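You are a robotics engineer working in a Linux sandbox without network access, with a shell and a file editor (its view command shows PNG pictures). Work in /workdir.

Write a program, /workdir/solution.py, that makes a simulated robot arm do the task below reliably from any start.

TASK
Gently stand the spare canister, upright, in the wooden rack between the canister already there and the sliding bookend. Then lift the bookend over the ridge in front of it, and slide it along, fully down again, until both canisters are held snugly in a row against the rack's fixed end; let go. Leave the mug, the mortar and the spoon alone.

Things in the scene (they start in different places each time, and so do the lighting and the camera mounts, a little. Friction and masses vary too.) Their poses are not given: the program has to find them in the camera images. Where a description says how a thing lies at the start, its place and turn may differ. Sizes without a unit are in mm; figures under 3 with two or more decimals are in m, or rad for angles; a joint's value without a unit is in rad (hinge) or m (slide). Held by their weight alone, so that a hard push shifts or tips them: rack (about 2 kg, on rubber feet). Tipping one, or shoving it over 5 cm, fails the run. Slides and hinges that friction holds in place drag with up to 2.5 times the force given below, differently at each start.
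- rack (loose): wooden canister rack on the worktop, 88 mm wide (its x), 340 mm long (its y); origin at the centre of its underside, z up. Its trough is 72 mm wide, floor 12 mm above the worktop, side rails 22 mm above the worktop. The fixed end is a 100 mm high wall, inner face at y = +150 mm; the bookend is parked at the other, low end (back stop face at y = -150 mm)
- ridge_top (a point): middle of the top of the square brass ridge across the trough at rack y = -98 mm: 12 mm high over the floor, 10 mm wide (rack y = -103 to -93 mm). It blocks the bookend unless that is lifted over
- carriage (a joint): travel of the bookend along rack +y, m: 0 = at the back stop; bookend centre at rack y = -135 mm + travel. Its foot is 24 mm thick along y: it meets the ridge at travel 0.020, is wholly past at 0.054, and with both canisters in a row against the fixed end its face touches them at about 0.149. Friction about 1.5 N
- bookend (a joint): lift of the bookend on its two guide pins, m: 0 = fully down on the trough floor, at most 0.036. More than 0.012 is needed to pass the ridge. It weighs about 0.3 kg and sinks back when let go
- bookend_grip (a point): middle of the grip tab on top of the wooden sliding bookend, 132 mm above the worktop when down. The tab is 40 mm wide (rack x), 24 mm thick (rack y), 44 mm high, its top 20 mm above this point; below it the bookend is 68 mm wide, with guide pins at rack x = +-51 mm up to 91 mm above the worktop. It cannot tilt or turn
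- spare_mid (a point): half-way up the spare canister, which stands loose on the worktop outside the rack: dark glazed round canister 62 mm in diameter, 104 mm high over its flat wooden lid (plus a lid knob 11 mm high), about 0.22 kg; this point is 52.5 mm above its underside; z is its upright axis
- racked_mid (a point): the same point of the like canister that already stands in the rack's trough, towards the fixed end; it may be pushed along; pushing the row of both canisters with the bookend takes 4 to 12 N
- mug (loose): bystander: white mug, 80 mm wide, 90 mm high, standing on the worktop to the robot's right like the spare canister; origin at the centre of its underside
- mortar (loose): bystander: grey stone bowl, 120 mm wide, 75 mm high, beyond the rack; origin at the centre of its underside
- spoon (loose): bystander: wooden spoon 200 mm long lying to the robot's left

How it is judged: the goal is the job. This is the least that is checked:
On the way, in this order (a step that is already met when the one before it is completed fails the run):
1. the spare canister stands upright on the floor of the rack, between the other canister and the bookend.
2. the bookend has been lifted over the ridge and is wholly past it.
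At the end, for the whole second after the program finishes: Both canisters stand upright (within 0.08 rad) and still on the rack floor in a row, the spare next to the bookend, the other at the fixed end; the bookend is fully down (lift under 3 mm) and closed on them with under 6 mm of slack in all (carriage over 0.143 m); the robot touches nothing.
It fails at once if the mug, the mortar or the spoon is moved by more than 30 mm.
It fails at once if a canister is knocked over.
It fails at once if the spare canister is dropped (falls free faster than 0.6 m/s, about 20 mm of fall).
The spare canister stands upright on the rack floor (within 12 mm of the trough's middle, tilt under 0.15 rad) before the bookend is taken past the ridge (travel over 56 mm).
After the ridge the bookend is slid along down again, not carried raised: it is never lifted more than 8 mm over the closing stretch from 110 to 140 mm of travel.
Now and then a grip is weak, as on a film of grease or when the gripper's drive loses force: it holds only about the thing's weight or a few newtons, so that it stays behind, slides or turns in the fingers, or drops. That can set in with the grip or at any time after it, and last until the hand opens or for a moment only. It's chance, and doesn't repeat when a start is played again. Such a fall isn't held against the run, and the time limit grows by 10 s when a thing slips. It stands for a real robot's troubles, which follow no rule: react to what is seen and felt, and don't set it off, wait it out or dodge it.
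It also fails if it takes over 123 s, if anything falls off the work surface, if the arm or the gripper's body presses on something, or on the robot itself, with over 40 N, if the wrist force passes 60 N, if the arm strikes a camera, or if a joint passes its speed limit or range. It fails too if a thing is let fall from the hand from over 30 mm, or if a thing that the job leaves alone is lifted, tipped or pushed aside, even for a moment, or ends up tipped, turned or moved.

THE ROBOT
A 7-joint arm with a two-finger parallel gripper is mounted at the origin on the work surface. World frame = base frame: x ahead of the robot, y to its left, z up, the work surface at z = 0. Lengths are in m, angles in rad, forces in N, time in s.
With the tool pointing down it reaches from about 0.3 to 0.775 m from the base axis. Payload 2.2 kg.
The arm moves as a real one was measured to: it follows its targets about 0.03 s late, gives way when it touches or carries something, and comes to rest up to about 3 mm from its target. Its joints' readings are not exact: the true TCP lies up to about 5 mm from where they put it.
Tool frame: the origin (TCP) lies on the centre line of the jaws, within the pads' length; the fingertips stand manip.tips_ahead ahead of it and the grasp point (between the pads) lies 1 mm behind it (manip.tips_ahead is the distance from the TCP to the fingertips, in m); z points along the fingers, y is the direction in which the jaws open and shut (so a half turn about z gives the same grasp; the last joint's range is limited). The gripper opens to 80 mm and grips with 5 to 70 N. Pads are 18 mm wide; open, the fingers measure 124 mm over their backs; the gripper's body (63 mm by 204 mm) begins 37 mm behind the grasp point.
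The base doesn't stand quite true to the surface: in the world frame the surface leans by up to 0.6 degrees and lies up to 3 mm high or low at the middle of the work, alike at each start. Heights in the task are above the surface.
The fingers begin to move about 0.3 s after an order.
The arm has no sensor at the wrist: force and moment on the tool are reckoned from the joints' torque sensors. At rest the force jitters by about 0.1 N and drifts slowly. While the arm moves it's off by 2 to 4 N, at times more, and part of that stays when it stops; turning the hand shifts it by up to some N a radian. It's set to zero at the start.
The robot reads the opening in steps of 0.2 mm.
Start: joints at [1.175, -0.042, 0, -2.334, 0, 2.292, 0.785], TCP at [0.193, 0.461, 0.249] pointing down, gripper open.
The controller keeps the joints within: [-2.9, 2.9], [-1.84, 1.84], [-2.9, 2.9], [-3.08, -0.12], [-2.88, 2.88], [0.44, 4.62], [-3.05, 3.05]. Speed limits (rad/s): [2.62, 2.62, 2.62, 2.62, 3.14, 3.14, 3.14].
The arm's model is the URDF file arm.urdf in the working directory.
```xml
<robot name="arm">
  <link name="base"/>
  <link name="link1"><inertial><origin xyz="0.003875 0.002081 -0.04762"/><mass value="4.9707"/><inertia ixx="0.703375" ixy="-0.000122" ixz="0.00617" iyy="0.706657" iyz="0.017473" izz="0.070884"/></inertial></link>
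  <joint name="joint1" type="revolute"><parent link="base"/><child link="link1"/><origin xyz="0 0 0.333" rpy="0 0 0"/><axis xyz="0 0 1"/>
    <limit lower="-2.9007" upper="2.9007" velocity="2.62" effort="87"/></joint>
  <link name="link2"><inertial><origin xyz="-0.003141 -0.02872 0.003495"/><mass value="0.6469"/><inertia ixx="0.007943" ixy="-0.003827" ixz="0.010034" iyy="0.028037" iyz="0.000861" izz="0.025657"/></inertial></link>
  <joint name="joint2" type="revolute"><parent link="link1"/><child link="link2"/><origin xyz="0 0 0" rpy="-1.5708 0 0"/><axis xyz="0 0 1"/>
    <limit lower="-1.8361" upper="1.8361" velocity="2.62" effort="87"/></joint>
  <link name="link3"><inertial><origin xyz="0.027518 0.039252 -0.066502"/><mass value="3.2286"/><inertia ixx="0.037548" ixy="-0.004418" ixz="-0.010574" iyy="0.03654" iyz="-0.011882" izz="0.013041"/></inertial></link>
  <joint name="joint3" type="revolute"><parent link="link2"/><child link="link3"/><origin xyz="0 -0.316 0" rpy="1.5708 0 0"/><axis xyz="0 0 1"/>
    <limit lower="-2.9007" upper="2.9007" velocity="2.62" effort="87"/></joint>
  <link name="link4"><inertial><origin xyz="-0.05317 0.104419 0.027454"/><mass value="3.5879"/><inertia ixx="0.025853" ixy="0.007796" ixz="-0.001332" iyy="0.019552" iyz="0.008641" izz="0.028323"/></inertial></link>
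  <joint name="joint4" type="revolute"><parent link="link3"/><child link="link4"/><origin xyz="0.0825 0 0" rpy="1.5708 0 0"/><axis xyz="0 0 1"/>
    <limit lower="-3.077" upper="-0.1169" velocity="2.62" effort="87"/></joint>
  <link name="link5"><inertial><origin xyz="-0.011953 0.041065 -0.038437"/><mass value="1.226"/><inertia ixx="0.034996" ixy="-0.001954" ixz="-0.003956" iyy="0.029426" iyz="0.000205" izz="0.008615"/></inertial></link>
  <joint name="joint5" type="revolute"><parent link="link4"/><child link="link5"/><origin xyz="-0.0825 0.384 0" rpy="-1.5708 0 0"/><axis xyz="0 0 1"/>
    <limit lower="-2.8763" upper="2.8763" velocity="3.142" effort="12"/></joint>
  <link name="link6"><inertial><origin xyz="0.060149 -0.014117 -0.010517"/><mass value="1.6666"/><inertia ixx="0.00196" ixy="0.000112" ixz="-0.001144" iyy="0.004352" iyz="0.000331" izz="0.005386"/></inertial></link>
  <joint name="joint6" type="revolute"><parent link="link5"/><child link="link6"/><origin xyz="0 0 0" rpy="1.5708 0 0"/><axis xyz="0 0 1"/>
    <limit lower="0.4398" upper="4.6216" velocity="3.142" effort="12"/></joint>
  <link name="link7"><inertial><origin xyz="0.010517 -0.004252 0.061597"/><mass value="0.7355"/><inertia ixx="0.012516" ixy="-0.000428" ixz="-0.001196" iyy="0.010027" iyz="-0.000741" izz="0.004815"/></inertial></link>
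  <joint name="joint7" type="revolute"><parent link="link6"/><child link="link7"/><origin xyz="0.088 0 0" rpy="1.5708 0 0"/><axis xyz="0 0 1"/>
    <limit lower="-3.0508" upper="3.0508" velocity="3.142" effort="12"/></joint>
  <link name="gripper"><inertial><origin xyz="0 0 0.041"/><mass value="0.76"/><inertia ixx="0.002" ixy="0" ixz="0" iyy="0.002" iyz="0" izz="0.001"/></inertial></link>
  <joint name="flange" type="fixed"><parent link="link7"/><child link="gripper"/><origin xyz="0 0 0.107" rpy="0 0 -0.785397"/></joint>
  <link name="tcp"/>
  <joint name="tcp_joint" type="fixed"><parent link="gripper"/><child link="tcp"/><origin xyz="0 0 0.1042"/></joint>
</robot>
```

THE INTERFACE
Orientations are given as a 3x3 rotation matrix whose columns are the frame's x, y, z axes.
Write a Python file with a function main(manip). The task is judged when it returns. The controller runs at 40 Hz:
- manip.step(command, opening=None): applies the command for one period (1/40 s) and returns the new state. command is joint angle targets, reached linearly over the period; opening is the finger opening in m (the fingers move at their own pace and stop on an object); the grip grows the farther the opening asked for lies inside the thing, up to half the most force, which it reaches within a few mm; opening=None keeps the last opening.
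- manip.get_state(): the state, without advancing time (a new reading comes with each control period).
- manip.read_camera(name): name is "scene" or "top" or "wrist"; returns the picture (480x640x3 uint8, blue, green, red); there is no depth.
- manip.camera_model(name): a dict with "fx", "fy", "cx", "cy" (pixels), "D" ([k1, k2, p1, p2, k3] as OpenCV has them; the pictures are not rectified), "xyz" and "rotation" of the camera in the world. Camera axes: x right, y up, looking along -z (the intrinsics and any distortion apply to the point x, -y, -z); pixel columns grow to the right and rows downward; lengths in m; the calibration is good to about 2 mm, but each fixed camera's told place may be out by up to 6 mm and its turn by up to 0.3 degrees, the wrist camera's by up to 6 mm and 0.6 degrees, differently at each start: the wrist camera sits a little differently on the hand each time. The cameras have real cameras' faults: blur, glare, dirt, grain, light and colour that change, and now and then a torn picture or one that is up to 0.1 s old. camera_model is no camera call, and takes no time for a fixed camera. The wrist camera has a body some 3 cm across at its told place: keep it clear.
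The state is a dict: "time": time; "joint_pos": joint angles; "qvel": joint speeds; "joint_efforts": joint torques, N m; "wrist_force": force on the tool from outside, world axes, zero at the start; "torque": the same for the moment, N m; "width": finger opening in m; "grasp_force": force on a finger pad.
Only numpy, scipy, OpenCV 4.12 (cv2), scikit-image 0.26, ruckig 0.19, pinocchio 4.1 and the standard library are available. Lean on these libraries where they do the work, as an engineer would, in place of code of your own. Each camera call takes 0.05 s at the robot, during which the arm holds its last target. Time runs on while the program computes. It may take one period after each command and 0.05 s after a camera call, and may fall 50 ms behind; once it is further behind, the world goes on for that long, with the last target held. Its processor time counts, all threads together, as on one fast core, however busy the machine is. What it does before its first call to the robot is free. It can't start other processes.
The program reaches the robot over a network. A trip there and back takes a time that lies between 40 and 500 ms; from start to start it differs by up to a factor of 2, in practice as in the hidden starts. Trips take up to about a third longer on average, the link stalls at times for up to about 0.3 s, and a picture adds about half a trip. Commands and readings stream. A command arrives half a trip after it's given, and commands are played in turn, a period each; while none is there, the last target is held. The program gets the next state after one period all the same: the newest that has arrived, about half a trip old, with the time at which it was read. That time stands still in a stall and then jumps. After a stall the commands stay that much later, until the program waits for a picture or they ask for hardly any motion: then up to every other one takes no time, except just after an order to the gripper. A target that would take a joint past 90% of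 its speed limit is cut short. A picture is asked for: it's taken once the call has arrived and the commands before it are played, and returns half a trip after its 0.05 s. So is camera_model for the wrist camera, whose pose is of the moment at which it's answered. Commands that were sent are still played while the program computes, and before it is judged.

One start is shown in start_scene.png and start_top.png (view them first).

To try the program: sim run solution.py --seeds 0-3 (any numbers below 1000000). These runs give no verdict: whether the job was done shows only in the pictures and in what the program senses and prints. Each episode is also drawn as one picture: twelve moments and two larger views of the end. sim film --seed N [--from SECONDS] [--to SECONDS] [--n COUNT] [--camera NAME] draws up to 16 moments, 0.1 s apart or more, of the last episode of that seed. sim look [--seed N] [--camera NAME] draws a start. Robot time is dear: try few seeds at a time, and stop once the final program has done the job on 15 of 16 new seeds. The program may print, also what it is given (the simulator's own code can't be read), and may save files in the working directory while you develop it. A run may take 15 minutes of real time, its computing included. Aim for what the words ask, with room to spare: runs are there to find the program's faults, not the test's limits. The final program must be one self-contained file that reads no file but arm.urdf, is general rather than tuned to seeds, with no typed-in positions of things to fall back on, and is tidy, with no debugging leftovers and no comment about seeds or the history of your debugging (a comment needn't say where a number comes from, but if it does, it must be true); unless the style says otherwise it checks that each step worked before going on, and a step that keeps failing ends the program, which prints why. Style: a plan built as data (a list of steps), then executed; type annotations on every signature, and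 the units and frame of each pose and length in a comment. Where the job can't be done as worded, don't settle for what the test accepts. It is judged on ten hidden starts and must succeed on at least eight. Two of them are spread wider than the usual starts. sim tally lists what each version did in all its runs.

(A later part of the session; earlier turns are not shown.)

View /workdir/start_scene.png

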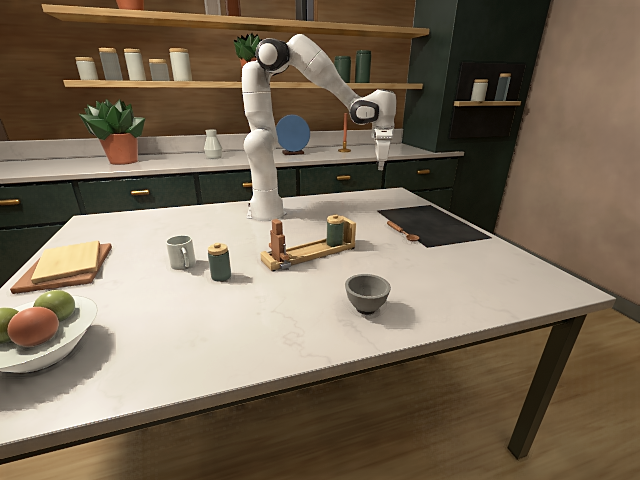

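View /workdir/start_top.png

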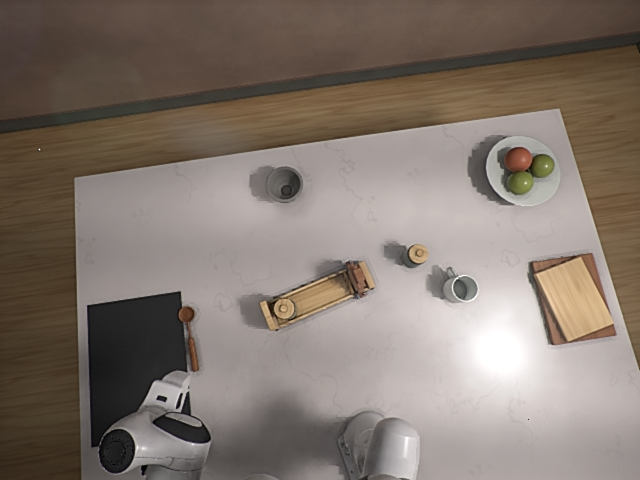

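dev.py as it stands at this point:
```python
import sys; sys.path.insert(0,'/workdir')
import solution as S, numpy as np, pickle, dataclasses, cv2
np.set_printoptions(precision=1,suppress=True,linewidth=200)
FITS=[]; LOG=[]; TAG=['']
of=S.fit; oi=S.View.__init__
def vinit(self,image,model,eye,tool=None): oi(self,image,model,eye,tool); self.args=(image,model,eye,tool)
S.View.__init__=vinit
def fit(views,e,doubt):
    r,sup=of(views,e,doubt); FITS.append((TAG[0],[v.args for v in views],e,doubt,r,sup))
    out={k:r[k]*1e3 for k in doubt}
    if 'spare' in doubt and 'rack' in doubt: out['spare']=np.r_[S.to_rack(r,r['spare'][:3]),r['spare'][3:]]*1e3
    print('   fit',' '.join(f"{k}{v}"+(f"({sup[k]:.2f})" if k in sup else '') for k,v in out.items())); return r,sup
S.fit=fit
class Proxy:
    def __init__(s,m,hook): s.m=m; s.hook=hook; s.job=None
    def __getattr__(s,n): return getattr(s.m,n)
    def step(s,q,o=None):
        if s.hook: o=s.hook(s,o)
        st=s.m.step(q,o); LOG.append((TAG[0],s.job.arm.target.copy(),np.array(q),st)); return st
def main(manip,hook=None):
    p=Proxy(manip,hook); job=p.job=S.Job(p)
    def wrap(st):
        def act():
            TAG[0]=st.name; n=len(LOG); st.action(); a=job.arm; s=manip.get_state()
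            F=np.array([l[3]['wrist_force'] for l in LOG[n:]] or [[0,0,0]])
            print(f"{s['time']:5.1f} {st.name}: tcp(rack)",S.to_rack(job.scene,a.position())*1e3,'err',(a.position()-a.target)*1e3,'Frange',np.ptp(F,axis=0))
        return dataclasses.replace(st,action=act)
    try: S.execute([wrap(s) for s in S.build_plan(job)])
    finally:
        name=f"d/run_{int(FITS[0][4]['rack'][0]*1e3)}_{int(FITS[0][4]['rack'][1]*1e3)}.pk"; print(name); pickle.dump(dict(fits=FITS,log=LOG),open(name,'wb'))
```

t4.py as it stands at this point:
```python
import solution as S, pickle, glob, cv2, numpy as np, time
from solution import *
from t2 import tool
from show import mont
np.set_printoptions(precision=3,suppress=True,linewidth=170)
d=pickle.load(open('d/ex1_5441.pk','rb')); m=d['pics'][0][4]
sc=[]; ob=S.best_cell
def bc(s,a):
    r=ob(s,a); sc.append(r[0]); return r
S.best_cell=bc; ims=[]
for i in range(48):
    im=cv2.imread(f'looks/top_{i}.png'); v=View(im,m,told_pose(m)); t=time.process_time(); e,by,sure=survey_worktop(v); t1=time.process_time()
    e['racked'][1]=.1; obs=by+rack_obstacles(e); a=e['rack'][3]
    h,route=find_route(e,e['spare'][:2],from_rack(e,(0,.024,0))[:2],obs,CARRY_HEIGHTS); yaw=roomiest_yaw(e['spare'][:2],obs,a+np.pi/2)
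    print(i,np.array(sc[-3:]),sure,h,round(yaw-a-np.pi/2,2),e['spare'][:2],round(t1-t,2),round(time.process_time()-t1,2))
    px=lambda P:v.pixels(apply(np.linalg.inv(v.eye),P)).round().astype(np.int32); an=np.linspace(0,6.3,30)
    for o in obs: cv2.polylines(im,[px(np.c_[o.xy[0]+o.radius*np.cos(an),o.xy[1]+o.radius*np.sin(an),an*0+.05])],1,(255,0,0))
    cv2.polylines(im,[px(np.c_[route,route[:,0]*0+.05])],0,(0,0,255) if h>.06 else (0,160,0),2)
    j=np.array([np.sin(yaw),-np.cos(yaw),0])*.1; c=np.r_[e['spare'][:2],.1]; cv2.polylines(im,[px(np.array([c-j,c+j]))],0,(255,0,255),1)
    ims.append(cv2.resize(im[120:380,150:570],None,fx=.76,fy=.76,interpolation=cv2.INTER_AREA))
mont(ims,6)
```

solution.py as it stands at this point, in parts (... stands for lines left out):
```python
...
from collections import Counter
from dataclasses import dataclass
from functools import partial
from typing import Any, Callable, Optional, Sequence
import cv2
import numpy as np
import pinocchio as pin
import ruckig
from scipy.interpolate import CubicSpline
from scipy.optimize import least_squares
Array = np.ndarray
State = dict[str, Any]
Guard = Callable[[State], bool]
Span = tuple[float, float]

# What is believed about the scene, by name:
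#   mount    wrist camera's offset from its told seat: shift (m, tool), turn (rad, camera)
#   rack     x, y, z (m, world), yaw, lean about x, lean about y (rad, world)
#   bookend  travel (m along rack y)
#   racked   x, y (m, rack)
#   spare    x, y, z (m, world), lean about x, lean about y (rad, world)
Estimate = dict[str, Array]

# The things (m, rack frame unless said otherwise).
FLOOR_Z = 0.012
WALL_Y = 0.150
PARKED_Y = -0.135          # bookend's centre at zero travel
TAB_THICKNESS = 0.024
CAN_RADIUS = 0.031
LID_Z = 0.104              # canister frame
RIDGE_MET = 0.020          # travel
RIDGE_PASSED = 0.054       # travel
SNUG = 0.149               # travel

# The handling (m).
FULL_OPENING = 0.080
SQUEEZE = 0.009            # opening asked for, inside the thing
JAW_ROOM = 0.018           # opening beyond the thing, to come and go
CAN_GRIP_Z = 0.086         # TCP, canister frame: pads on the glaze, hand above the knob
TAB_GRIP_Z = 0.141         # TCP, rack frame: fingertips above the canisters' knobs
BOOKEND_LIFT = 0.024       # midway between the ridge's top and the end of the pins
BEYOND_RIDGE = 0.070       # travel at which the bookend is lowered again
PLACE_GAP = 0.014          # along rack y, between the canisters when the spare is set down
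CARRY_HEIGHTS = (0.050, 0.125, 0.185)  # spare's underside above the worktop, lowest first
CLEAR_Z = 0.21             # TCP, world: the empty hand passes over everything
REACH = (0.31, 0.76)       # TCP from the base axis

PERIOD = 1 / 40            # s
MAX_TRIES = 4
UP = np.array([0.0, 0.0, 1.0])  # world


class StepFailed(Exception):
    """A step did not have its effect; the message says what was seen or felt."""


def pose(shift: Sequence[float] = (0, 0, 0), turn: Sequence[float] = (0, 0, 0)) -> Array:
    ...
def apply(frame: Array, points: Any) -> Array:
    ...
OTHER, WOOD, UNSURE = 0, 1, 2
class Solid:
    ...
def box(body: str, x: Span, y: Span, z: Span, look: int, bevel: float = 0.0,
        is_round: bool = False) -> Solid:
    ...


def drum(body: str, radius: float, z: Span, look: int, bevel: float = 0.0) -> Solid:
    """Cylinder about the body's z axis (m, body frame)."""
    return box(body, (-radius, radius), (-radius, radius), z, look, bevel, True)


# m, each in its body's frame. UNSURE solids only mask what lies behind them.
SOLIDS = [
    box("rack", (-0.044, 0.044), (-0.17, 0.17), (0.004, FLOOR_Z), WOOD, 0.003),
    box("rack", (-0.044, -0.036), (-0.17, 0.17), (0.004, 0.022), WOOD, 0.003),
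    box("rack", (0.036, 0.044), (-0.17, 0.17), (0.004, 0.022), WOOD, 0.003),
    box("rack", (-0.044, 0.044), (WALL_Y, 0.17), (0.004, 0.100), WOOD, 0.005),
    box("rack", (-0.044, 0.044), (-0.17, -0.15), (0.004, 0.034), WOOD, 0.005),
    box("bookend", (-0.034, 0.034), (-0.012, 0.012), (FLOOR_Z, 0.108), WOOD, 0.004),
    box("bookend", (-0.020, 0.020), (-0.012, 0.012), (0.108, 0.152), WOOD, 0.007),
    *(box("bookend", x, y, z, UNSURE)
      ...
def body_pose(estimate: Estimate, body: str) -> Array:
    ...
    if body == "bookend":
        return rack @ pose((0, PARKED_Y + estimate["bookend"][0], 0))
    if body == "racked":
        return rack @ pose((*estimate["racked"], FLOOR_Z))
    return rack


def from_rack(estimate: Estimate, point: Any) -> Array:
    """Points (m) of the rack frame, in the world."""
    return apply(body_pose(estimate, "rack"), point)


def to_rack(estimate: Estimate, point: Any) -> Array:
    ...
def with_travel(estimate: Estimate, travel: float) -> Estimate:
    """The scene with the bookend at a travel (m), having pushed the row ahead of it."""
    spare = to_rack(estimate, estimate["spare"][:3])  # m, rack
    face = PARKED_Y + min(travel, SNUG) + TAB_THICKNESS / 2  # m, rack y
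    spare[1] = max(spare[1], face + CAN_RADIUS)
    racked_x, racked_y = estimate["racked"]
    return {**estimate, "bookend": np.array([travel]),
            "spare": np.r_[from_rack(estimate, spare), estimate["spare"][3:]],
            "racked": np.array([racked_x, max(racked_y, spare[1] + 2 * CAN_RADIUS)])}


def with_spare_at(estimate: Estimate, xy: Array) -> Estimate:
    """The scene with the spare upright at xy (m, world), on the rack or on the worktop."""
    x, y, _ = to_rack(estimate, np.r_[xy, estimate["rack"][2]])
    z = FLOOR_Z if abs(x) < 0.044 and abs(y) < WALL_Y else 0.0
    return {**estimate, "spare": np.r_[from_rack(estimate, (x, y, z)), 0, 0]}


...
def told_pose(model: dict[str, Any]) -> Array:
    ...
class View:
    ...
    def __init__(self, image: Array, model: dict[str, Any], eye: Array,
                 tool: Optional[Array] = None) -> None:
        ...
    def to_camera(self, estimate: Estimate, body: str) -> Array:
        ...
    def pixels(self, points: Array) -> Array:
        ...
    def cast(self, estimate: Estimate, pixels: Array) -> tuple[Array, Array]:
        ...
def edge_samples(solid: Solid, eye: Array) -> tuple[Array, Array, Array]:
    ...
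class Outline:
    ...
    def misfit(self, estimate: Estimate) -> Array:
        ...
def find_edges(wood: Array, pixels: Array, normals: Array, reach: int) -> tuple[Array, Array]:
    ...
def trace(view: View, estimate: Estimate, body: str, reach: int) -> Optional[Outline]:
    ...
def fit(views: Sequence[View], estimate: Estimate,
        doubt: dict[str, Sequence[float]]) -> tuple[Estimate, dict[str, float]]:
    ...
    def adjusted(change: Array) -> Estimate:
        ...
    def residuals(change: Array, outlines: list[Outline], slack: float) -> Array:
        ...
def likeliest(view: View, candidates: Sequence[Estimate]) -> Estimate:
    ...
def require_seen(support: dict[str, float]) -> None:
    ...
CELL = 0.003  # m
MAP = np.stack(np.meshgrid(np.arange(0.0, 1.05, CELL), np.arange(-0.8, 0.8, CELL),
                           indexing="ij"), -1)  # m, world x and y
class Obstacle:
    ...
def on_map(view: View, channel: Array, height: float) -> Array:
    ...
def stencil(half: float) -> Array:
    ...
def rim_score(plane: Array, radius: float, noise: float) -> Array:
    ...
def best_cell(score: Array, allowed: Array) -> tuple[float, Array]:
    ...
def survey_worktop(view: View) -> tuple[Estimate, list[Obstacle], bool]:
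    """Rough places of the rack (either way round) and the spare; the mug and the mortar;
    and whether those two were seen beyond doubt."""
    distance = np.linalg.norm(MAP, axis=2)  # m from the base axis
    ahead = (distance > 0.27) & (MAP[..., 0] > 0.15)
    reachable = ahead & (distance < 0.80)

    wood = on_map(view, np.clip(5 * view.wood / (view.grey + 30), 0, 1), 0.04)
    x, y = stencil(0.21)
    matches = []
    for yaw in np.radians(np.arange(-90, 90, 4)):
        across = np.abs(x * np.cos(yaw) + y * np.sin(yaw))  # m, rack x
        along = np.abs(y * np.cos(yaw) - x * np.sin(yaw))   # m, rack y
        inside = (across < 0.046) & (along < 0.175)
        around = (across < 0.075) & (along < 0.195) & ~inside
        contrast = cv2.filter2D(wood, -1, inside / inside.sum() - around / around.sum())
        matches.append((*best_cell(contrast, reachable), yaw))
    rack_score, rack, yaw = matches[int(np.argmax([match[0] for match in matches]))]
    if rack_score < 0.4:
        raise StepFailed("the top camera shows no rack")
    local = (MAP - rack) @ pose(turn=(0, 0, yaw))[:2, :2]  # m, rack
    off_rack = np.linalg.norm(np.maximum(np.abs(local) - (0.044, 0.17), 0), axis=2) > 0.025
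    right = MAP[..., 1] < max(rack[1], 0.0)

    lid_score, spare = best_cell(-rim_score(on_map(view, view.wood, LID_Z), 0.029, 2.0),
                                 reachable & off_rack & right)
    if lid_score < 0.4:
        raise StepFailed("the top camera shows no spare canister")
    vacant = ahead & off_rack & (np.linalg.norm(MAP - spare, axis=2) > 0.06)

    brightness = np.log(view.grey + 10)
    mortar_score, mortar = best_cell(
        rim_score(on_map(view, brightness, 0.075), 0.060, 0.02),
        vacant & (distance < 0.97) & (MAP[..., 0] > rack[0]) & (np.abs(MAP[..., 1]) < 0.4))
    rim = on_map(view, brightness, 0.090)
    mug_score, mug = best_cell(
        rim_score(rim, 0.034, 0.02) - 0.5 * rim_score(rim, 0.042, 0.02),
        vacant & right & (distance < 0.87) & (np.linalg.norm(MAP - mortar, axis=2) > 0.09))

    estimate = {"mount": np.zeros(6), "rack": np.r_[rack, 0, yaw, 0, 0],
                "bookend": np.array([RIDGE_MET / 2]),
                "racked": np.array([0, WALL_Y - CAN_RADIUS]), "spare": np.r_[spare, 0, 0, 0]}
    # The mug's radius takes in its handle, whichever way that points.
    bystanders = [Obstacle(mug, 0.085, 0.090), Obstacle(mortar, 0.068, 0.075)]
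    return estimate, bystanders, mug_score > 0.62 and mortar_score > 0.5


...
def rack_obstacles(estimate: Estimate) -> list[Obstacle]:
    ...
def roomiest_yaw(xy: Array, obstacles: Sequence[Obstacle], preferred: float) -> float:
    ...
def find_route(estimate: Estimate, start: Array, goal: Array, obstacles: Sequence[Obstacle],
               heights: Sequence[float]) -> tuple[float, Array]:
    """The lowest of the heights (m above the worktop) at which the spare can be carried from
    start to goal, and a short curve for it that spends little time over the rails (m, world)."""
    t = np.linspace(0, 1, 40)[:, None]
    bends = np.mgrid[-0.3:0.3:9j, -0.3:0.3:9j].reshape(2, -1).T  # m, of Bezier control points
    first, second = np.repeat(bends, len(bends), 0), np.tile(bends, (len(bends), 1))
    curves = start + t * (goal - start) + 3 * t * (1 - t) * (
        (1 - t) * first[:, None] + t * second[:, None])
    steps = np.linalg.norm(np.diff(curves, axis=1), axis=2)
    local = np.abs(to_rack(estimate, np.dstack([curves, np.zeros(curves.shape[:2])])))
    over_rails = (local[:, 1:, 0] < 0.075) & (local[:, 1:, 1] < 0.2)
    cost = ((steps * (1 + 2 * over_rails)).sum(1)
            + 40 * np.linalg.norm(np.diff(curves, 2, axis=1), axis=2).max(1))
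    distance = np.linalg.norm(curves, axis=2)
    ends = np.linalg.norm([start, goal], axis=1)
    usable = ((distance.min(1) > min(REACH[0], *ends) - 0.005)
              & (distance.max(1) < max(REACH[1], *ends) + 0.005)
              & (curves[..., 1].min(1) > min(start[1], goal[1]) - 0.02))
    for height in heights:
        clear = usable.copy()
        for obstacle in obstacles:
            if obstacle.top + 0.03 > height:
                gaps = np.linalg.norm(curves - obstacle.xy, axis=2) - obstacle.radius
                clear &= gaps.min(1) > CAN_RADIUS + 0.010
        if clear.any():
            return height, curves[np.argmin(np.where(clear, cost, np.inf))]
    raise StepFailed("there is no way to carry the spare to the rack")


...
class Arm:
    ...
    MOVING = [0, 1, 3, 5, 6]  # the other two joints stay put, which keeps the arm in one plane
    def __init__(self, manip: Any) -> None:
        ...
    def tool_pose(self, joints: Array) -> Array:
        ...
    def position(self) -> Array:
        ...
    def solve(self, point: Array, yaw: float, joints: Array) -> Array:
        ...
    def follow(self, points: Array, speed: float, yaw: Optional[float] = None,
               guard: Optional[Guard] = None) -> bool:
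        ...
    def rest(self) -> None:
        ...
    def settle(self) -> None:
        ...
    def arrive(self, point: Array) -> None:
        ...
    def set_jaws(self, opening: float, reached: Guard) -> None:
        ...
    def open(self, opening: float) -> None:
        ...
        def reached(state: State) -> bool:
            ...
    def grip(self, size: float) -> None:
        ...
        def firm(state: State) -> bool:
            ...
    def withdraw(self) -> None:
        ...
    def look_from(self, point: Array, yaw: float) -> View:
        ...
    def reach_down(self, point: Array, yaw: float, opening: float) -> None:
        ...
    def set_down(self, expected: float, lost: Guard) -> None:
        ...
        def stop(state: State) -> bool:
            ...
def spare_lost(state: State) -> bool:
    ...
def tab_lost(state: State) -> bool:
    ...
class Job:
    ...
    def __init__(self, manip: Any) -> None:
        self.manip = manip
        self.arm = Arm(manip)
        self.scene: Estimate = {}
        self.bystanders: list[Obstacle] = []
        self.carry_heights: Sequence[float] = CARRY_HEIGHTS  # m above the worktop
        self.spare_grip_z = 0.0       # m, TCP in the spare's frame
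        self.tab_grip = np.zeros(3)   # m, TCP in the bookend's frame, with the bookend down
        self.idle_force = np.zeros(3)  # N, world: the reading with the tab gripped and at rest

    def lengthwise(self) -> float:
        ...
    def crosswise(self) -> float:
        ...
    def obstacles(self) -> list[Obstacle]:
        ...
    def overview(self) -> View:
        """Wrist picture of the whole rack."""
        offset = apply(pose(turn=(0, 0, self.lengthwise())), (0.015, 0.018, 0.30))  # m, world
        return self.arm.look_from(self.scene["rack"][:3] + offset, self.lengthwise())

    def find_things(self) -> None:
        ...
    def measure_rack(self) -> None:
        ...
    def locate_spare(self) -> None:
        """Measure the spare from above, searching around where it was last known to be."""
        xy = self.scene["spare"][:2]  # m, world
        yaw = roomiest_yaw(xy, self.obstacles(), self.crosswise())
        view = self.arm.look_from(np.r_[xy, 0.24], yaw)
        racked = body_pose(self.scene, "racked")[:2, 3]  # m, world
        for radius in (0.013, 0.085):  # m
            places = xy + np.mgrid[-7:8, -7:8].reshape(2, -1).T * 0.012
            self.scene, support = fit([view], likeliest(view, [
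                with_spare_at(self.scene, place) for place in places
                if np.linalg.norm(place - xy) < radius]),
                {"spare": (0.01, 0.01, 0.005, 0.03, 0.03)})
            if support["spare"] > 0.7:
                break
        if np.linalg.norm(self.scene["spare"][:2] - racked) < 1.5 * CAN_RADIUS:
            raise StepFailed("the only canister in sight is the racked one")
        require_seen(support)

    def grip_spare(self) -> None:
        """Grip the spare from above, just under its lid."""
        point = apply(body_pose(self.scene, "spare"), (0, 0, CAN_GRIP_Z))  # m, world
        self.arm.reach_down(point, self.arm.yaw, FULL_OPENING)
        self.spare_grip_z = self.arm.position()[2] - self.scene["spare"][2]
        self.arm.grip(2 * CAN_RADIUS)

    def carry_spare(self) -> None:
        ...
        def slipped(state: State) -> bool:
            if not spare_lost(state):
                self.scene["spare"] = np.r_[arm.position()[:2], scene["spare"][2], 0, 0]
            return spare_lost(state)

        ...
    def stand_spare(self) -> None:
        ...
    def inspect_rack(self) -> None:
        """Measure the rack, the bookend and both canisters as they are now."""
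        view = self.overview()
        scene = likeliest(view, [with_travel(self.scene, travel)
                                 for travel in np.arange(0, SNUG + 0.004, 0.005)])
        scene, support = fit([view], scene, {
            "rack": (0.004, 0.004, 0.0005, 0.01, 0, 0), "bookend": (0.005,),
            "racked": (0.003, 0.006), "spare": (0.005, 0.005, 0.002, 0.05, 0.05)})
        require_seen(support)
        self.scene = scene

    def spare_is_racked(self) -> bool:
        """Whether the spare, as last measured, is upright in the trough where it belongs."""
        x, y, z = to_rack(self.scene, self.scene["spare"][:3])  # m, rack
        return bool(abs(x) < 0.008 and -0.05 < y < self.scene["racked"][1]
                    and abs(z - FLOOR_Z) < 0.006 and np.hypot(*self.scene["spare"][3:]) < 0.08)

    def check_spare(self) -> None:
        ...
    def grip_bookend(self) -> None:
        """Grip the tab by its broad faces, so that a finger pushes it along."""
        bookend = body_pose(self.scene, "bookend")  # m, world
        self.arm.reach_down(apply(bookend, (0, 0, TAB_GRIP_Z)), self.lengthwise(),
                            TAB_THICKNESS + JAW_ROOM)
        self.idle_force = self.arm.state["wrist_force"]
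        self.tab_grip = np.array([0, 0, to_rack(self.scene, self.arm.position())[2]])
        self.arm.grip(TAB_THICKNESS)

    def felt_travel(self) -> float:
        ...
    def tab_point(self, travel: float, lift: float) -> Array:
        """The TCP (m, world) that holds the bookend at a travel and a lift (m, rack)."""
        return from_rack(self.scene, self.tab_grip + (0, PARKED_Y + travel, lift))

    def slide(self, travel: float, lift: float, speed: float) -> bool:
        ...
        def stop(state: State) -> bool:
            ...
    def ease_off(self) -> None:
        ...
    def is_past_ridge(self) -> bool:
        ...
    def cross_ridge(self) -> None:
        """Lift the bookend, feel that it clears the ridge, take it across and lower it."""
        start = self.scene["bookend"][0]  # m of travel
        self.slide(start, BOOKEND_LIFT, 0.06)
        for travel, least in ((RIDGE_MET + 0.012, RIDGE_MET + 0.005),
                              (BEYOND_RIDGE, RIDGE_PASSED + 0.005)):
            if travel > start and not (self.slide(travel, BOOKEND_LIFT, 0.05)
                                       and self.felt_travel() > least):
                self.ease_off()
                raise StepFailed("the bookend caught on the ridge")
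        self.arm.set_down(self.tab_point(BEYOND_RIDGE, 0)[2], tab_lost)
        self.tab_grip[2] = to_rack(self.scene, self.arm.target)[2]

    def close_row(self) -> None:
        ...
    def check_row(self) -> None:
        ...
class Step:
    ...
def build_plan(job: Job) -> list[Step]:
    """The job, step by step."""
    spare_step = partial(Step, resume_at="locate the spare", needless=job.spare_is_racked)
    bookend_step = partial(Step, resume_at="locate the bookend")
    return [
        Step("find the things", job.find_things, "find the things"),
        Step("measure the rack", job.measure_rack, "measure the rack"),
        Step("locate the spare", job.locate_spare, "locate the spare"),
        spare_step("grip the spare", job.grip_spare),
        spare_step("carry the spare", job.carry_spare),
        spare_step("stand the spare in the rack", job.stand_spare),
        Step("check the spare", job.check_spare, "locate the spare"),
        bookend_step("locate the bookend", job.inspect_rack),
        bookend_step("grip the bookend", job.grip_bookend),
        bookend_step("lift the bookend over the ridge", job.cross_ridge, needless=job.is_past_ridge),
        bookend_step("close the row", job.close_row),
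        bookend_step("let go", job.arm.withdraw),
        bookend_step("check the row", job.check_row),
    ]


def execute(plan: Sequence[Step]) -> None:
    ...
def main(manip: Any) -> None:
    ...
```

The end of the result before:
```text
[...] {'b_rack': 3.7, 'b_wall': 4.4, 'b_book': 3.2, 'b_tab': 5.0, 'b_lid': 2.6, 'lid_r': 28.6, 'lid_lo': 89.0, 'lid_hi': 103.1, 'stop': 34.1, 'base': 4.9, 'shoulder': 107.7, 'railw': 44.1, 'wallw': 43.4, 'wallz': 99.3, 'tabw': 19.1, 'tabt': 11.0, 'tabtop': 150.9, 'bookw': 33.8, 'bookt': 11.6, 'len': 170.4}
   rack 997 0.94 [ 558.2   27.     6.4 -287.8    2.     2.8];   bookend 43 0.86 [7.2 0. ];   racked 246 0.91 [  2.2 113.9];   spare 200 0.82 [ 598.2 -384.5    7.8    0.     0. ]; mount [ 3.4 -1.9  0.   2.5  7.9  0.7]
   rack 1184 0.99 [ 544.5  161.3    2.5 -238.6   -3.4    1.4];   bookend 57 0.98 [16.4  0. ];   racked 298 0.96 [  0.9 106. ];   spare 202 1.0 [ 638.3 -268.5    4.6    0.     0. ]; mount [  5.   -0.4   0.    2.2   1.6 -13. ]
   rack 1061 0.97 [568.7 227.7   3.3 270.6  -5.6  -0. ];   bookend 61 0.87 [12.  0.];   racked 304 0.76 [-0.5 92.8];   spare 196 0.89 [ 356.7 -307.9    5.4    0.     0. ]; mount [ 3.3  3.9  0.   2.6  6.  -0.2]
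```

```bash
cd /workdir; python3 - <<'E'
s=open('solution.py').read()
def rep(a,b):
    global s
    assert s.count(a)==1,(s.count(a),a); s=s.replace(a,b)
i=s.index("# m, each in its body's frame."); j=s.index("def from_rack")
s=s[:i]+'''# m, each in its body's frame, sized as their outlines appear to the wrist camera.
# UNSURE solids only mask: metal fittings, the fingers, and glaze that mirrors the wood.
SOLIDS = [
    box("rack", (-0.044, 0.044), (-0.17, 0.17), (0.005, FLOOR_Z), WOOD, 0.0035),
    box("rack", (-0.044, -0.036), (-0.17, 0.17), (0.005, 0.022), WOOD, 0.0035),
    box("rack", (0.036, 0.044), (-0.17, 0.17), (0.005, 0.022), WOOD, 0.0035),
    box("rack", (-0.0435, 0.0435), (WALL_Y, 0.17), (0.005, 0.0995), WOOD, 0.0045),
    box("rack", (-0.0435, 0.0435), (-0.17, -0.15), (0.005, 0.034), WOOD, 0.0045),
    box("bookend", (-0.034, 0.034), (-0.0117, 0.0117), (FLOOR_Z, 0.108), WOOD, 0.0035),
    box("bookend", (-0.019, 0.019), (-0.0112, 0.0112), (0.108, 0.151), WOOD, 0.005),
    *(box("bookend", sorted(side * np.array(x)), (-y, y), (0.0, top), UNSURE)
      for side in (-1, 1)
      for x, y, top in (((0.044, 0.058), 0.022, 0.025), ((0.034, 0.061), 0.010, 0.058),
                        ((0.046, 0.056), 0.005, 0.093))),
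    *(solid for body in ("racked", "spare") for solid in (
        drum(body, CAN_RADIUS, (0.0, 0.050), UNSURE),
        drum(body, CAN_RADIUS, (0.050, 0.089), OTHER, 0.004),
        drum(body, 0.0286, (0.089, 0.103), WOOD, 0.0025),
        drum(body, 0.009, (0.103, 0.115), WOOD))),
    *(box("tool", (-0.014, 0.014), y, (-0.040, 0.012), UNSURE)
      for y in ((-0.070, -0.038), (0.038, 0.070))),
]


def body_pose(estimate: Estimate, body: str) -> Array:
    """Pose of the rack, the bookend (left to itself) or a canister (m, world)."""
    if body == "spare":
        return pose(estimate["spare"])
    x, y, z, yaw, lean_x, lean_y = estimate["rack"]
    rack = pose((x, y, z), (lean_x, lean_y, 0)) @ pose(turn=(0, 0, yaw))
    if body == "bookend":
        travel = estimate["bookend"][0]
        on_ridge = RIDGE_MET + 0.003 < travel < RIDGE_PASSED - 0.002
        return rack @ pose((0, PARKED_Y + travel, RIDGE_HEIGHT if on_ridge else 0))
    if body == "racked":
        return rack @ pose((*estimate["racked"], FLOOR_Z))
    return rack


'''+s[j:]
rep("#   spare    x, y, z (m, world), lean about x, lean about y (rad, world)","#   spare    x, y, z (m, world)")
rep("RIDGE_MET = 0.020 ","RIDGE_HEIGHT = 0.012       # over the floor\nRIDGE_MET = 0.020 ")
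rep('''to_rack(estimate, estimate["spare"][:3])''','''to_rack(estimate, estimate["spare"])''')
rep('''np.r_[from_rack(estimate, spare), estimate["spare"][3:]]''','''from_rack(estimate, spare)''')
rep('''np.r_[from_rack(estimate, (x, y, z)), 0, 0]''','''from_rack(estimate, (x, y, z))''')
rep('''np.r_[spare, 0, 0, 0]''','''np.r_[spare, 0]''')
rep('''                clear &= gaps.min(1) > CAN_RADIUS + 0.010''','''                margin = np.clip(gaps[0, 0] - CAN_RADIUS - 0.001, -0.002, 0.010)  # m
                clear &= gaps.min(1) > CAN_RADIUS + margin''')
rep("(0.015, 0.018, 0.30)","(0.035, 0.018, 0.30)")
rep("(0.01, 0.01, 0.005, 0.03, 0.03)","(0.01, 0.01, 0.005)")
rep('''        point = apply(body_pose(self.scene, "spare"), (0, 0, CAN_GRIP_Z))  # m, world
        self.arm.reach_down(point, self.arm.yaw, FULL_OPENING)''','''        point = self.scene["spare"] + (0, 0, CAN_GRIP_Z)  # m, world
        yaw = roomiest_yaw(point[:2], self.obstacles(), self.crosswise())
        self.arm.reach_down(point, yaw, FULL_OPENING)''')
rep('''np.r_[arm.position()[:2], scene["spare"][2], 0, 0]''','''np.r_[arm.position()[:2], scene["spare"][2]]''')
rep("(0.005, 0.005, 0.002, 0.05, 0.05)","(0.005, 0.005, 0.004)")
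rep('''as last measured, is upright in the trough where it belongs."""
        x, y, z = to_rack(self.scene, self.scene["spare"][:3])  # m, rack
        return bool(abs(x) < 0.008 and -0.05 < y < self.scene["racked"][1]
                    and abs(z - FLOOR_Z) < 0.006 and np.hypot(*self.scene["spare"][3:]) < 0.08)''','''s lid was last seen where it is when that stands in its place."""
        x, y, z = to_rack(self.scene, self.scene["spare"])  # m, rack
        return bool(abs(x) < 0.008 and -0.055 < y < self.scene["racked"][1]
                    and abs(z - FLOOR_Z) < 0.006)''')
rep("Whether the spare, s lid","Whether the spare's lid")
rep('''        self.tab_grip = np.array([0, 0, to_rack(self.scene, self.arm.position())[2]])''','''        self.tab_grip_z = apply(np.linalg.inv(bookend), self.arm.position())[2]''')
rep('''        self.tab_grip = np.zeros(3)   # m, TCP in the bookend's frame, with the bookend down''','''        self.tab_grip_z = 0.0         # m, TCP in the bookend's frame''')
rep("self.tab_grip + (0, PARKED_Y + travel, lift)","(0, PARKED_Y + travel, self.tab_grip_z + lift)")
rep("self.tab_grip[2] =","self.tab_grip_z =")
rep('''"locate the spare", needless=job.spare_is_racked)''','''"locate the spare")''')
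rep('''Step("locate the spare", job.locate_spare, "locate the spare")''','''spare_step("locate the spare", job.locate_spare)''')
rep('''Step("check the spare", job.check_spare, "locate the spare")''','''spare_step("check the spare", job.check_spare)''')
rep("UP = np.array([0.0, 0.0, 1.0])  # world\n","")
open('solution.py','w').write(s)
d=open('dev.py').read()
d=d.replace("np.r_[S.to_rack(r,r['spare'][:3]),r['spare'][3:]]","S.to_rack(r,r['spare'])")
open('dev.py','w').write(d)
E
sed -i "s/e\['spare'\]\[:2\]/e['spare'][:2]/" t4.py; sim run dev.py --seeds 4,9,11,17 2>&1 || true
```

```text
seed 4: ran (59.7 s, 1.62 s of it while the program computed)
  peaks (forces smoothed over 0.04 s; joint_speed as a share of its limit): {'wrist_N': 10.05, 'joint_speed': 0.56}
  printed:
      3.1 find the things: tcp(rack) [-492.8  254.8  248.6] err [0. 0. 0.] Frange [0 0 0]
       fit rack[ 618.5   86.3   -0.9 -248.7    0.     0. ](0.97)
       fit rack[ 618.    86.    -1.4 -243.   -12.3    5.7](0.97) bookend[7.7](0.81) racked[ 1.1 90.2](1.00) mount[-0.1  1.1  0.  -0.4 -0.7 -4.1]
     10.9 measure the rack: tcp(rack) [  0.7  76.8 260.4] err [ 0.8 -0.2 -1.2] Frange [ 6.  11.   2.9]
       fit spare[ 498.7 -186.1    0.1](1.00)
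     13.4 locate the spare: tcp(rack) [ -58.2 -293.6  236.2] err [ 0.3  0.  -1.2] Frange [5.2 8.9 3. ]
     16.9 grip the spare: tcp(rack) [ -50.8 -294.    82.7] err [-0.3  0.  -0.8] Frange [2.4 2.3 4.9]
     22.2 carry the spare: tcp(rack) [  0.5  14.  132.7] err [ 0.4 -0.4 -2.5] Frange [5.1 5.5 7.3]
     30.0 stand the spare in the rack: tcp(rack) [  1.6  14.7 110.2] err [   1.6   -0.2 -101.4] Frange [ 3.1  2.6 10.3]
       fit rack[ 618.3   87.5   -1.3 -240.1  -12.3    5.7](1.00) bookend[8.2](1.00) racked[ 1. 90.](1.00) spare[-1.5 14.5 10.4](1.00)
     32.6 check the spare: tcp(rack) [ 33.9  12.  299.2] err [-0.5 -0.3 -1. ] Frange [3.4 3.8 4.9]
       fit rack[ 618.3   87.4   -1.2 -240.2  -12.3    5.7](1.00) bookend[8.4](1.00) racked[ 1.  90.1](1.00) spare[-1.8 14.6  9.7](1.00)
     34.5 locate the bookend: tcp(rack) [ 33.6  13.5 299.4] err [-0.7 -0.5 -0.8] Frange [0.3 0.2 0.2]
     38.5 grip the bookend: tcp(rack) [   0.2 -127.4  139.9] err [-0.1 -0.9 -1.1] Frange [3.4 8.6 4.5]
     47.6 lift the bookend over the ridge: tcp(rack) [  0.6 -67.2 140.3] err [-0.1 -2.5  0. ] Frange [ 3.9  8.  11.6]
     53.3 close the row: tcp(rack) [  1.   14.  141.2] err [ 0.6 -1.7  0.9] Frange [3.8 8.2 5.5]
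     56.1 let go: tcp(rack) [  0.6  15.4 143.3] err [  0.6  -0.2 -68.2] Frange [1.5 9.7 5.7]
       fit rack[ 618.5   89.4   -1.5 -241.5  -12.3    5.7](1.00) bookend[146.5](0.88) racked[  0.9 118.6](0.97) spare[-1.4 58.1  9.8](1.00)
    The row is closed, with the bookend at 146.5 mm of travel.
     58.2 check the row: tcp(rack) [ 35.   11.6 299.7] err [ 0.4 -0.6 -0.9] Frange [2.8 2.2 5. ]
    d/run_618_86.pk
seed 9: ran (57.28 s, 1.57 s of it while the program computed)
  peaks (forces smoothed over 0.04 s; joint_speed as a share of its limit): {'wrist_N': 7.22, 'joint_speed': 0.58}
  printed:
      2.8 find the things: tcp(rack) [-219.3  532.7  248.6] err [0. 0. 0.] Frange [0 0 0]
       fit rack[497.8 -33.    4.3 158.4   0.    0. ](0.96)
       fit rack[497.8 -31.2   5.3 165.5  -1.1   0.3](0.97) bookend[16.](0.87) racked[  1.3 114.3](0.96) mount[ 1.1 -1.5  0.  -2.7 -0.9 -5.5]
     10.4 measure the rack: tcp(rack) [ -1.   77.5 258.5] err [ 0.1 -0.5 -0.7] Frange [5.6 7.6 3.2]
       fit spare[ 607.5 -237.9    6. ](0.98)
     12.8 locate the spare: tcp(rack) [  78.7 -221.4  233.9] err [-0.  -0.4 -0.7] Frange [ 5.7 11.9  3.1]
     16.2 grip the spare: tcp(rack) [  74.5 -222.6   85.7] err [ 0.4 -0.5 -0.8] Frange [2.4 2.5 4.9]
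     21.2 carry the spare: tcp(rack) [ -1.   38.1 134. ] err [-1.  -0.3 -1.2] Frange [4.  5.  6.2]
     28.9 stand the spare in the rack: tcp(rack) [ 0.6 37.9 99.2] err [   0.6   -0.3 -105.5] Frange [4.  2.3 7.5]
       fit rack[497.8 -31.3   5.2 165.5  -1.1   0.3](0.99) bookend[15.4](0.97) racked[  1.5 114.4](1.00) spare[-2.5 39.3  8. ](1.00)
     31.4 check the spare: tcp(rack) [ 34.6  17.7 299.6] err [-0.3 -0.1 -0.5] Frange [3.5 4.  6. ]
       fit rack[497.7 -31.3   5.2 165.4  -1.1   0.3](0.99) bookend[15.4](0.97) racked[  1.5 114.3](1.00) spare[-2.8 39.4  7.2](1.00)
     33.3 locate the bookend: tcp(rack) [ 34.6  17.7 299.7] err [-0.3 -0.  -0.4] Frange [0.2 0.2 0.3]
     37.1 grip the bookend: tcp(rack) [   0.  -119.4  139.9] err [ 0.   0.2 -1.1] Frange [2.5 5.8 4.9]
     46.0 lift the bookend over the ridge: tcp(rack) [ -0.1 -66.3 139.5] err [ 0.1 -1.3  0. ] Frange [ 4.3  7.5 10.2]
     51.4 close the row: tcp(rack) [ -0.2  14.5 139.2] err [ 0.1 -1.5 -0.3] Frange [2.7 6.9 3.8]
     53.8 let go: tcp(rack) [  0.5  15.2 143.5] err [  0.6  -0.7 -61.3] Frange [1.4 7.6 3.8]
       fit rack[497.9 -31.3   5.2 166.4  -1.1   0.3](0.96) bookend[149.6](0.96) racked[  1.5 120.1](1.00) spare[-1.8 58.5  9. ](1.00)
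    The row is closed, with the bookend at 149.6 mm of travel.
     55.7 check the row: tcp(rack) [ 34.6  17.  298.7] err [ 0.1 -0.7 -1.3] Frange [3.3 2.2 7. ]
    d/run_497_-32.pk
seed 11: ran (54.61 s, 1.56 s of it while the program computed)
  peaks (forces smoothed over 0.04 s; joint_speed as a share of its limit): {'wrist_N': 9.02, 'joint_speed': 0.6}
  printed:
      2.3 find the things: tcp(rack) [-393.   363.2  248.6] err [0. 0. 0.] Frange [0 0 0]
       fit rack[ 488.1    5.2    1.9 -287.2    0.     0. ](1.00)
       fit rack[ 495.2    5.9    1.4 -281.2   -5.    -0.5](0.99) bookend[11.1](0.91) racked[ -1.9 114.5](1.00) mount[ 5.3 -0.3  0.   3.9 -4.8 -6.6]
      9.3 measure the rack: tcp(rack) [ -8.2  75.9 259.8] err [ 0.8 -0.5 -1. ] Frange [ 8.2 16.9  3.4]
       fit spare[ 415.9 -383.4    3.5](1.00)
     11.8 locate the spare: tcp(rack) [  23.6 -393.8  235.8] err [ 0.5 -0.8 -0.9] Frange [3.3 8.5 2.6]
     15.1 grip the spare: tcp(rack) [  32.2 -397.    85.5] err [ 0.1 -0.6 -0.8] Frange [2.8 2.2 6.1]
     20.9 carry the spare: tcp(rack) [  0.3  38.4 133.2] err [ 0.2 -0.2 -2.1] Frange [4.7 9.2 5.7]
     28.2 stand the spare in the rack: tcp(rack) [  1.2  38.5 171.2] err [  1.1  -0.2 -37.6] Frange [ 4.7  2.6 12.1]
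       fit rack[ 495.4    5.9    1.3 -280.1   -5.    -0.5](1.00) bookend[11.1](1.00) racked[ -1.8 114.5](0.98) spare[-1.4 38.9 10. ](1.00)
     30.5 check the spare: tcp(rack) [ 35.5  16.4 299.4] err [ 0.  -0.1 -0.7] Frange [3.2 3.4 5.4]
       fit rack[ 495.3    5.9    1.3 -280.    -5.    -0.5](1.00) bookend[11.1](1.00) racked[ -1.8 114.4](0.98) spare[-1.6 38.9  9.5](1.00)
     32.1 locate the bookend: tcp(rack) [ 35.5  16.5 299.4] err [-0.1 -0.1 -0.6] Frange [0.5 0.2 0.2]
     35.7 grip the bookend: tcp(rack) [  -0.3 -124.   140.4] err [-0.3  0.  -0.6] Frange [3.5 5.5 5.3]
     44.0 lift the bookend over the ridge: tcp(rack) [ -0.2 -66.3 140.2] err [-0.5 -1.3 -0. ] Frange [ 3.9  6.8 11.5]
     49.3 close the row: tcp(rack) [ -0.1  14.3 140.4] err [-0.5 -1.5  0.1] Frange [3.9 7.7 6.3]
     51.5 let go: tcp(rack) [  1.8  15.6 167.4] err [  1.6  -0.5 -41.4] Frange [3.2 7.  5.6]
       fit rack[ 496.1    5.8    1.5 -280.9   -5.    -0.5](1.00) bookend[149.2](0.96) racked[ -2.2 119.8](1.00) spare[-1.3 58.6 10. ](1.00)
    The row is closed, with the bookend at 149.2 mm of travel.
     53.1 check the row: tcp(rack) [ 35.   16.3 298.5] err [ 0.1 -0.3 -1.3] Frange [3.7 1.9 7.9]
    d/run_488_5.pk
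seed 17: ran (61.03 s, 1.64 s of it while the program computed)
  peaks (forces smoothed over 0.04 s; joint_speed as a share of its limit): {'wrist_N': 8.25, 'joint_speed': 0.58}
  printed:
      2.8 find the things: tcp(rack) [-438.4  301.3  248.6] err [0. 0. 0.] Frange [0 0 0]
       fit rack[609.8 102.9   7.4 -88.6   0.    0. ](0.97)
       fit rack[606.8 102.6   7.6 -77.1  -3.4   4.6](0.98) bookend[14.8](0.94) racked[-1.6 91.2](1.00) mount[ -2.1   1.7   0.   -2.6  -1.7 -11.3]
     10.3 measure the rack: tcp(rack) [  4.8  79.2 259.1] err [ 0.7 -0.3 -1.1] Frange [6.9 9.8 3.4]
       fit spare[ 576.6 -322.4    8.3](1.00)
     13.1 locate the spare: tcp(rack) [  -4.9 -419.9  229.8] err [ 0.6 -0.9 -1. ] Frange [2.9 6.5 2.7]
     16.4 grip the spare: tcp(rack) [   2.4 -426.9   84.4] err [ 0.1 -0.5 -0.7] Frange [2.  2.6 4.7]
     23.7 carry the spare: tcp(rack) [ -0.   14.4 133.1] err [-0.1 -0.7 -2.2] Frange [5.1 5.6 7.7]
     32.8 stand the spare in the rack: tcp(rack) [  1.7  14.9 128.3] err [  1.6  -0.4 -74.2] Frange [ 3.3  2.3 11.7]
       fit rack[606.7 103.2   7.4 -76.4  -3.4   4.6](0.99) bookend[14.6](1.00) racked[-1.6 91.3](1.00) spare[ 0.1 14.9 11.7](1.00)
     35.3 check the spare: tcp(rack) [ 33.5  15.9 299.6] err [-0.3 -0.4 -0.8] Frange [3.9 2.7 3.9]
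       fit rack[606.7 103.2   7.2 -76.6  -3.4   4.6](1.00) bookend[14.4](1.00) racked[-1.6 91.2](1.00) spare[ 0.1 14.8 11.8](1.00)
     37.0 locate the bookend: tcp(rack) [ 33.5  16.2 299.8] err [-0.3 -0.6 -0.6] Frange [0.6 0.3 0.3]
     40.8 grip the bookend: tcp(rack) [  -0.  -120.8  139.9] err [-0.1 -0.3 -1.1] Frange [2.9 4.9 4.8]
     49.6 lift the bookend over the ridge: tcp(rack) [  0.  -67.4 139.7] err [-0.3 -2.5  0. ] Frange [ 3.5  8.8 11.1]
     55.1 close the row: tcp(rack) [  0.   13.9 139.9] err [-0.1 -1.5  0.2] Frange [2.6 5.7 5.7]
     57.6 let go: tcp(rack) [  1.   15.1 147. ] err [  1.   -0.3 -55.9] Frange [1.1 9.  6.7]
       fit rack[606.6 103.4   7.2 -77.6  -3.4   4.6](0.98) bookend[148.5](1.00) racked[ -2.  119.1](1.00) spare[ 0.8 57.8 12.7](1.00)
    The row is closed, with the bookend at 148.5 mm of travel.
     59.5 check the row: tcp(rack) [ 34.2  16.4 299.3] err [ 0.4 -0.4 -0.9] Frange [2.  2.3 6.3]
    d/run_609_102.pk
seed 4 drawn, picture: /workdir/pics/film_13_4.png
seed 9 drawn, picture: /workdir/pics/film_13_9.png
seed 11 drawn, picture: /workdir/pics/film_13_11.png
seed 17 drawn, picture: /workdir/pics/film_13_17.png
4 run
```

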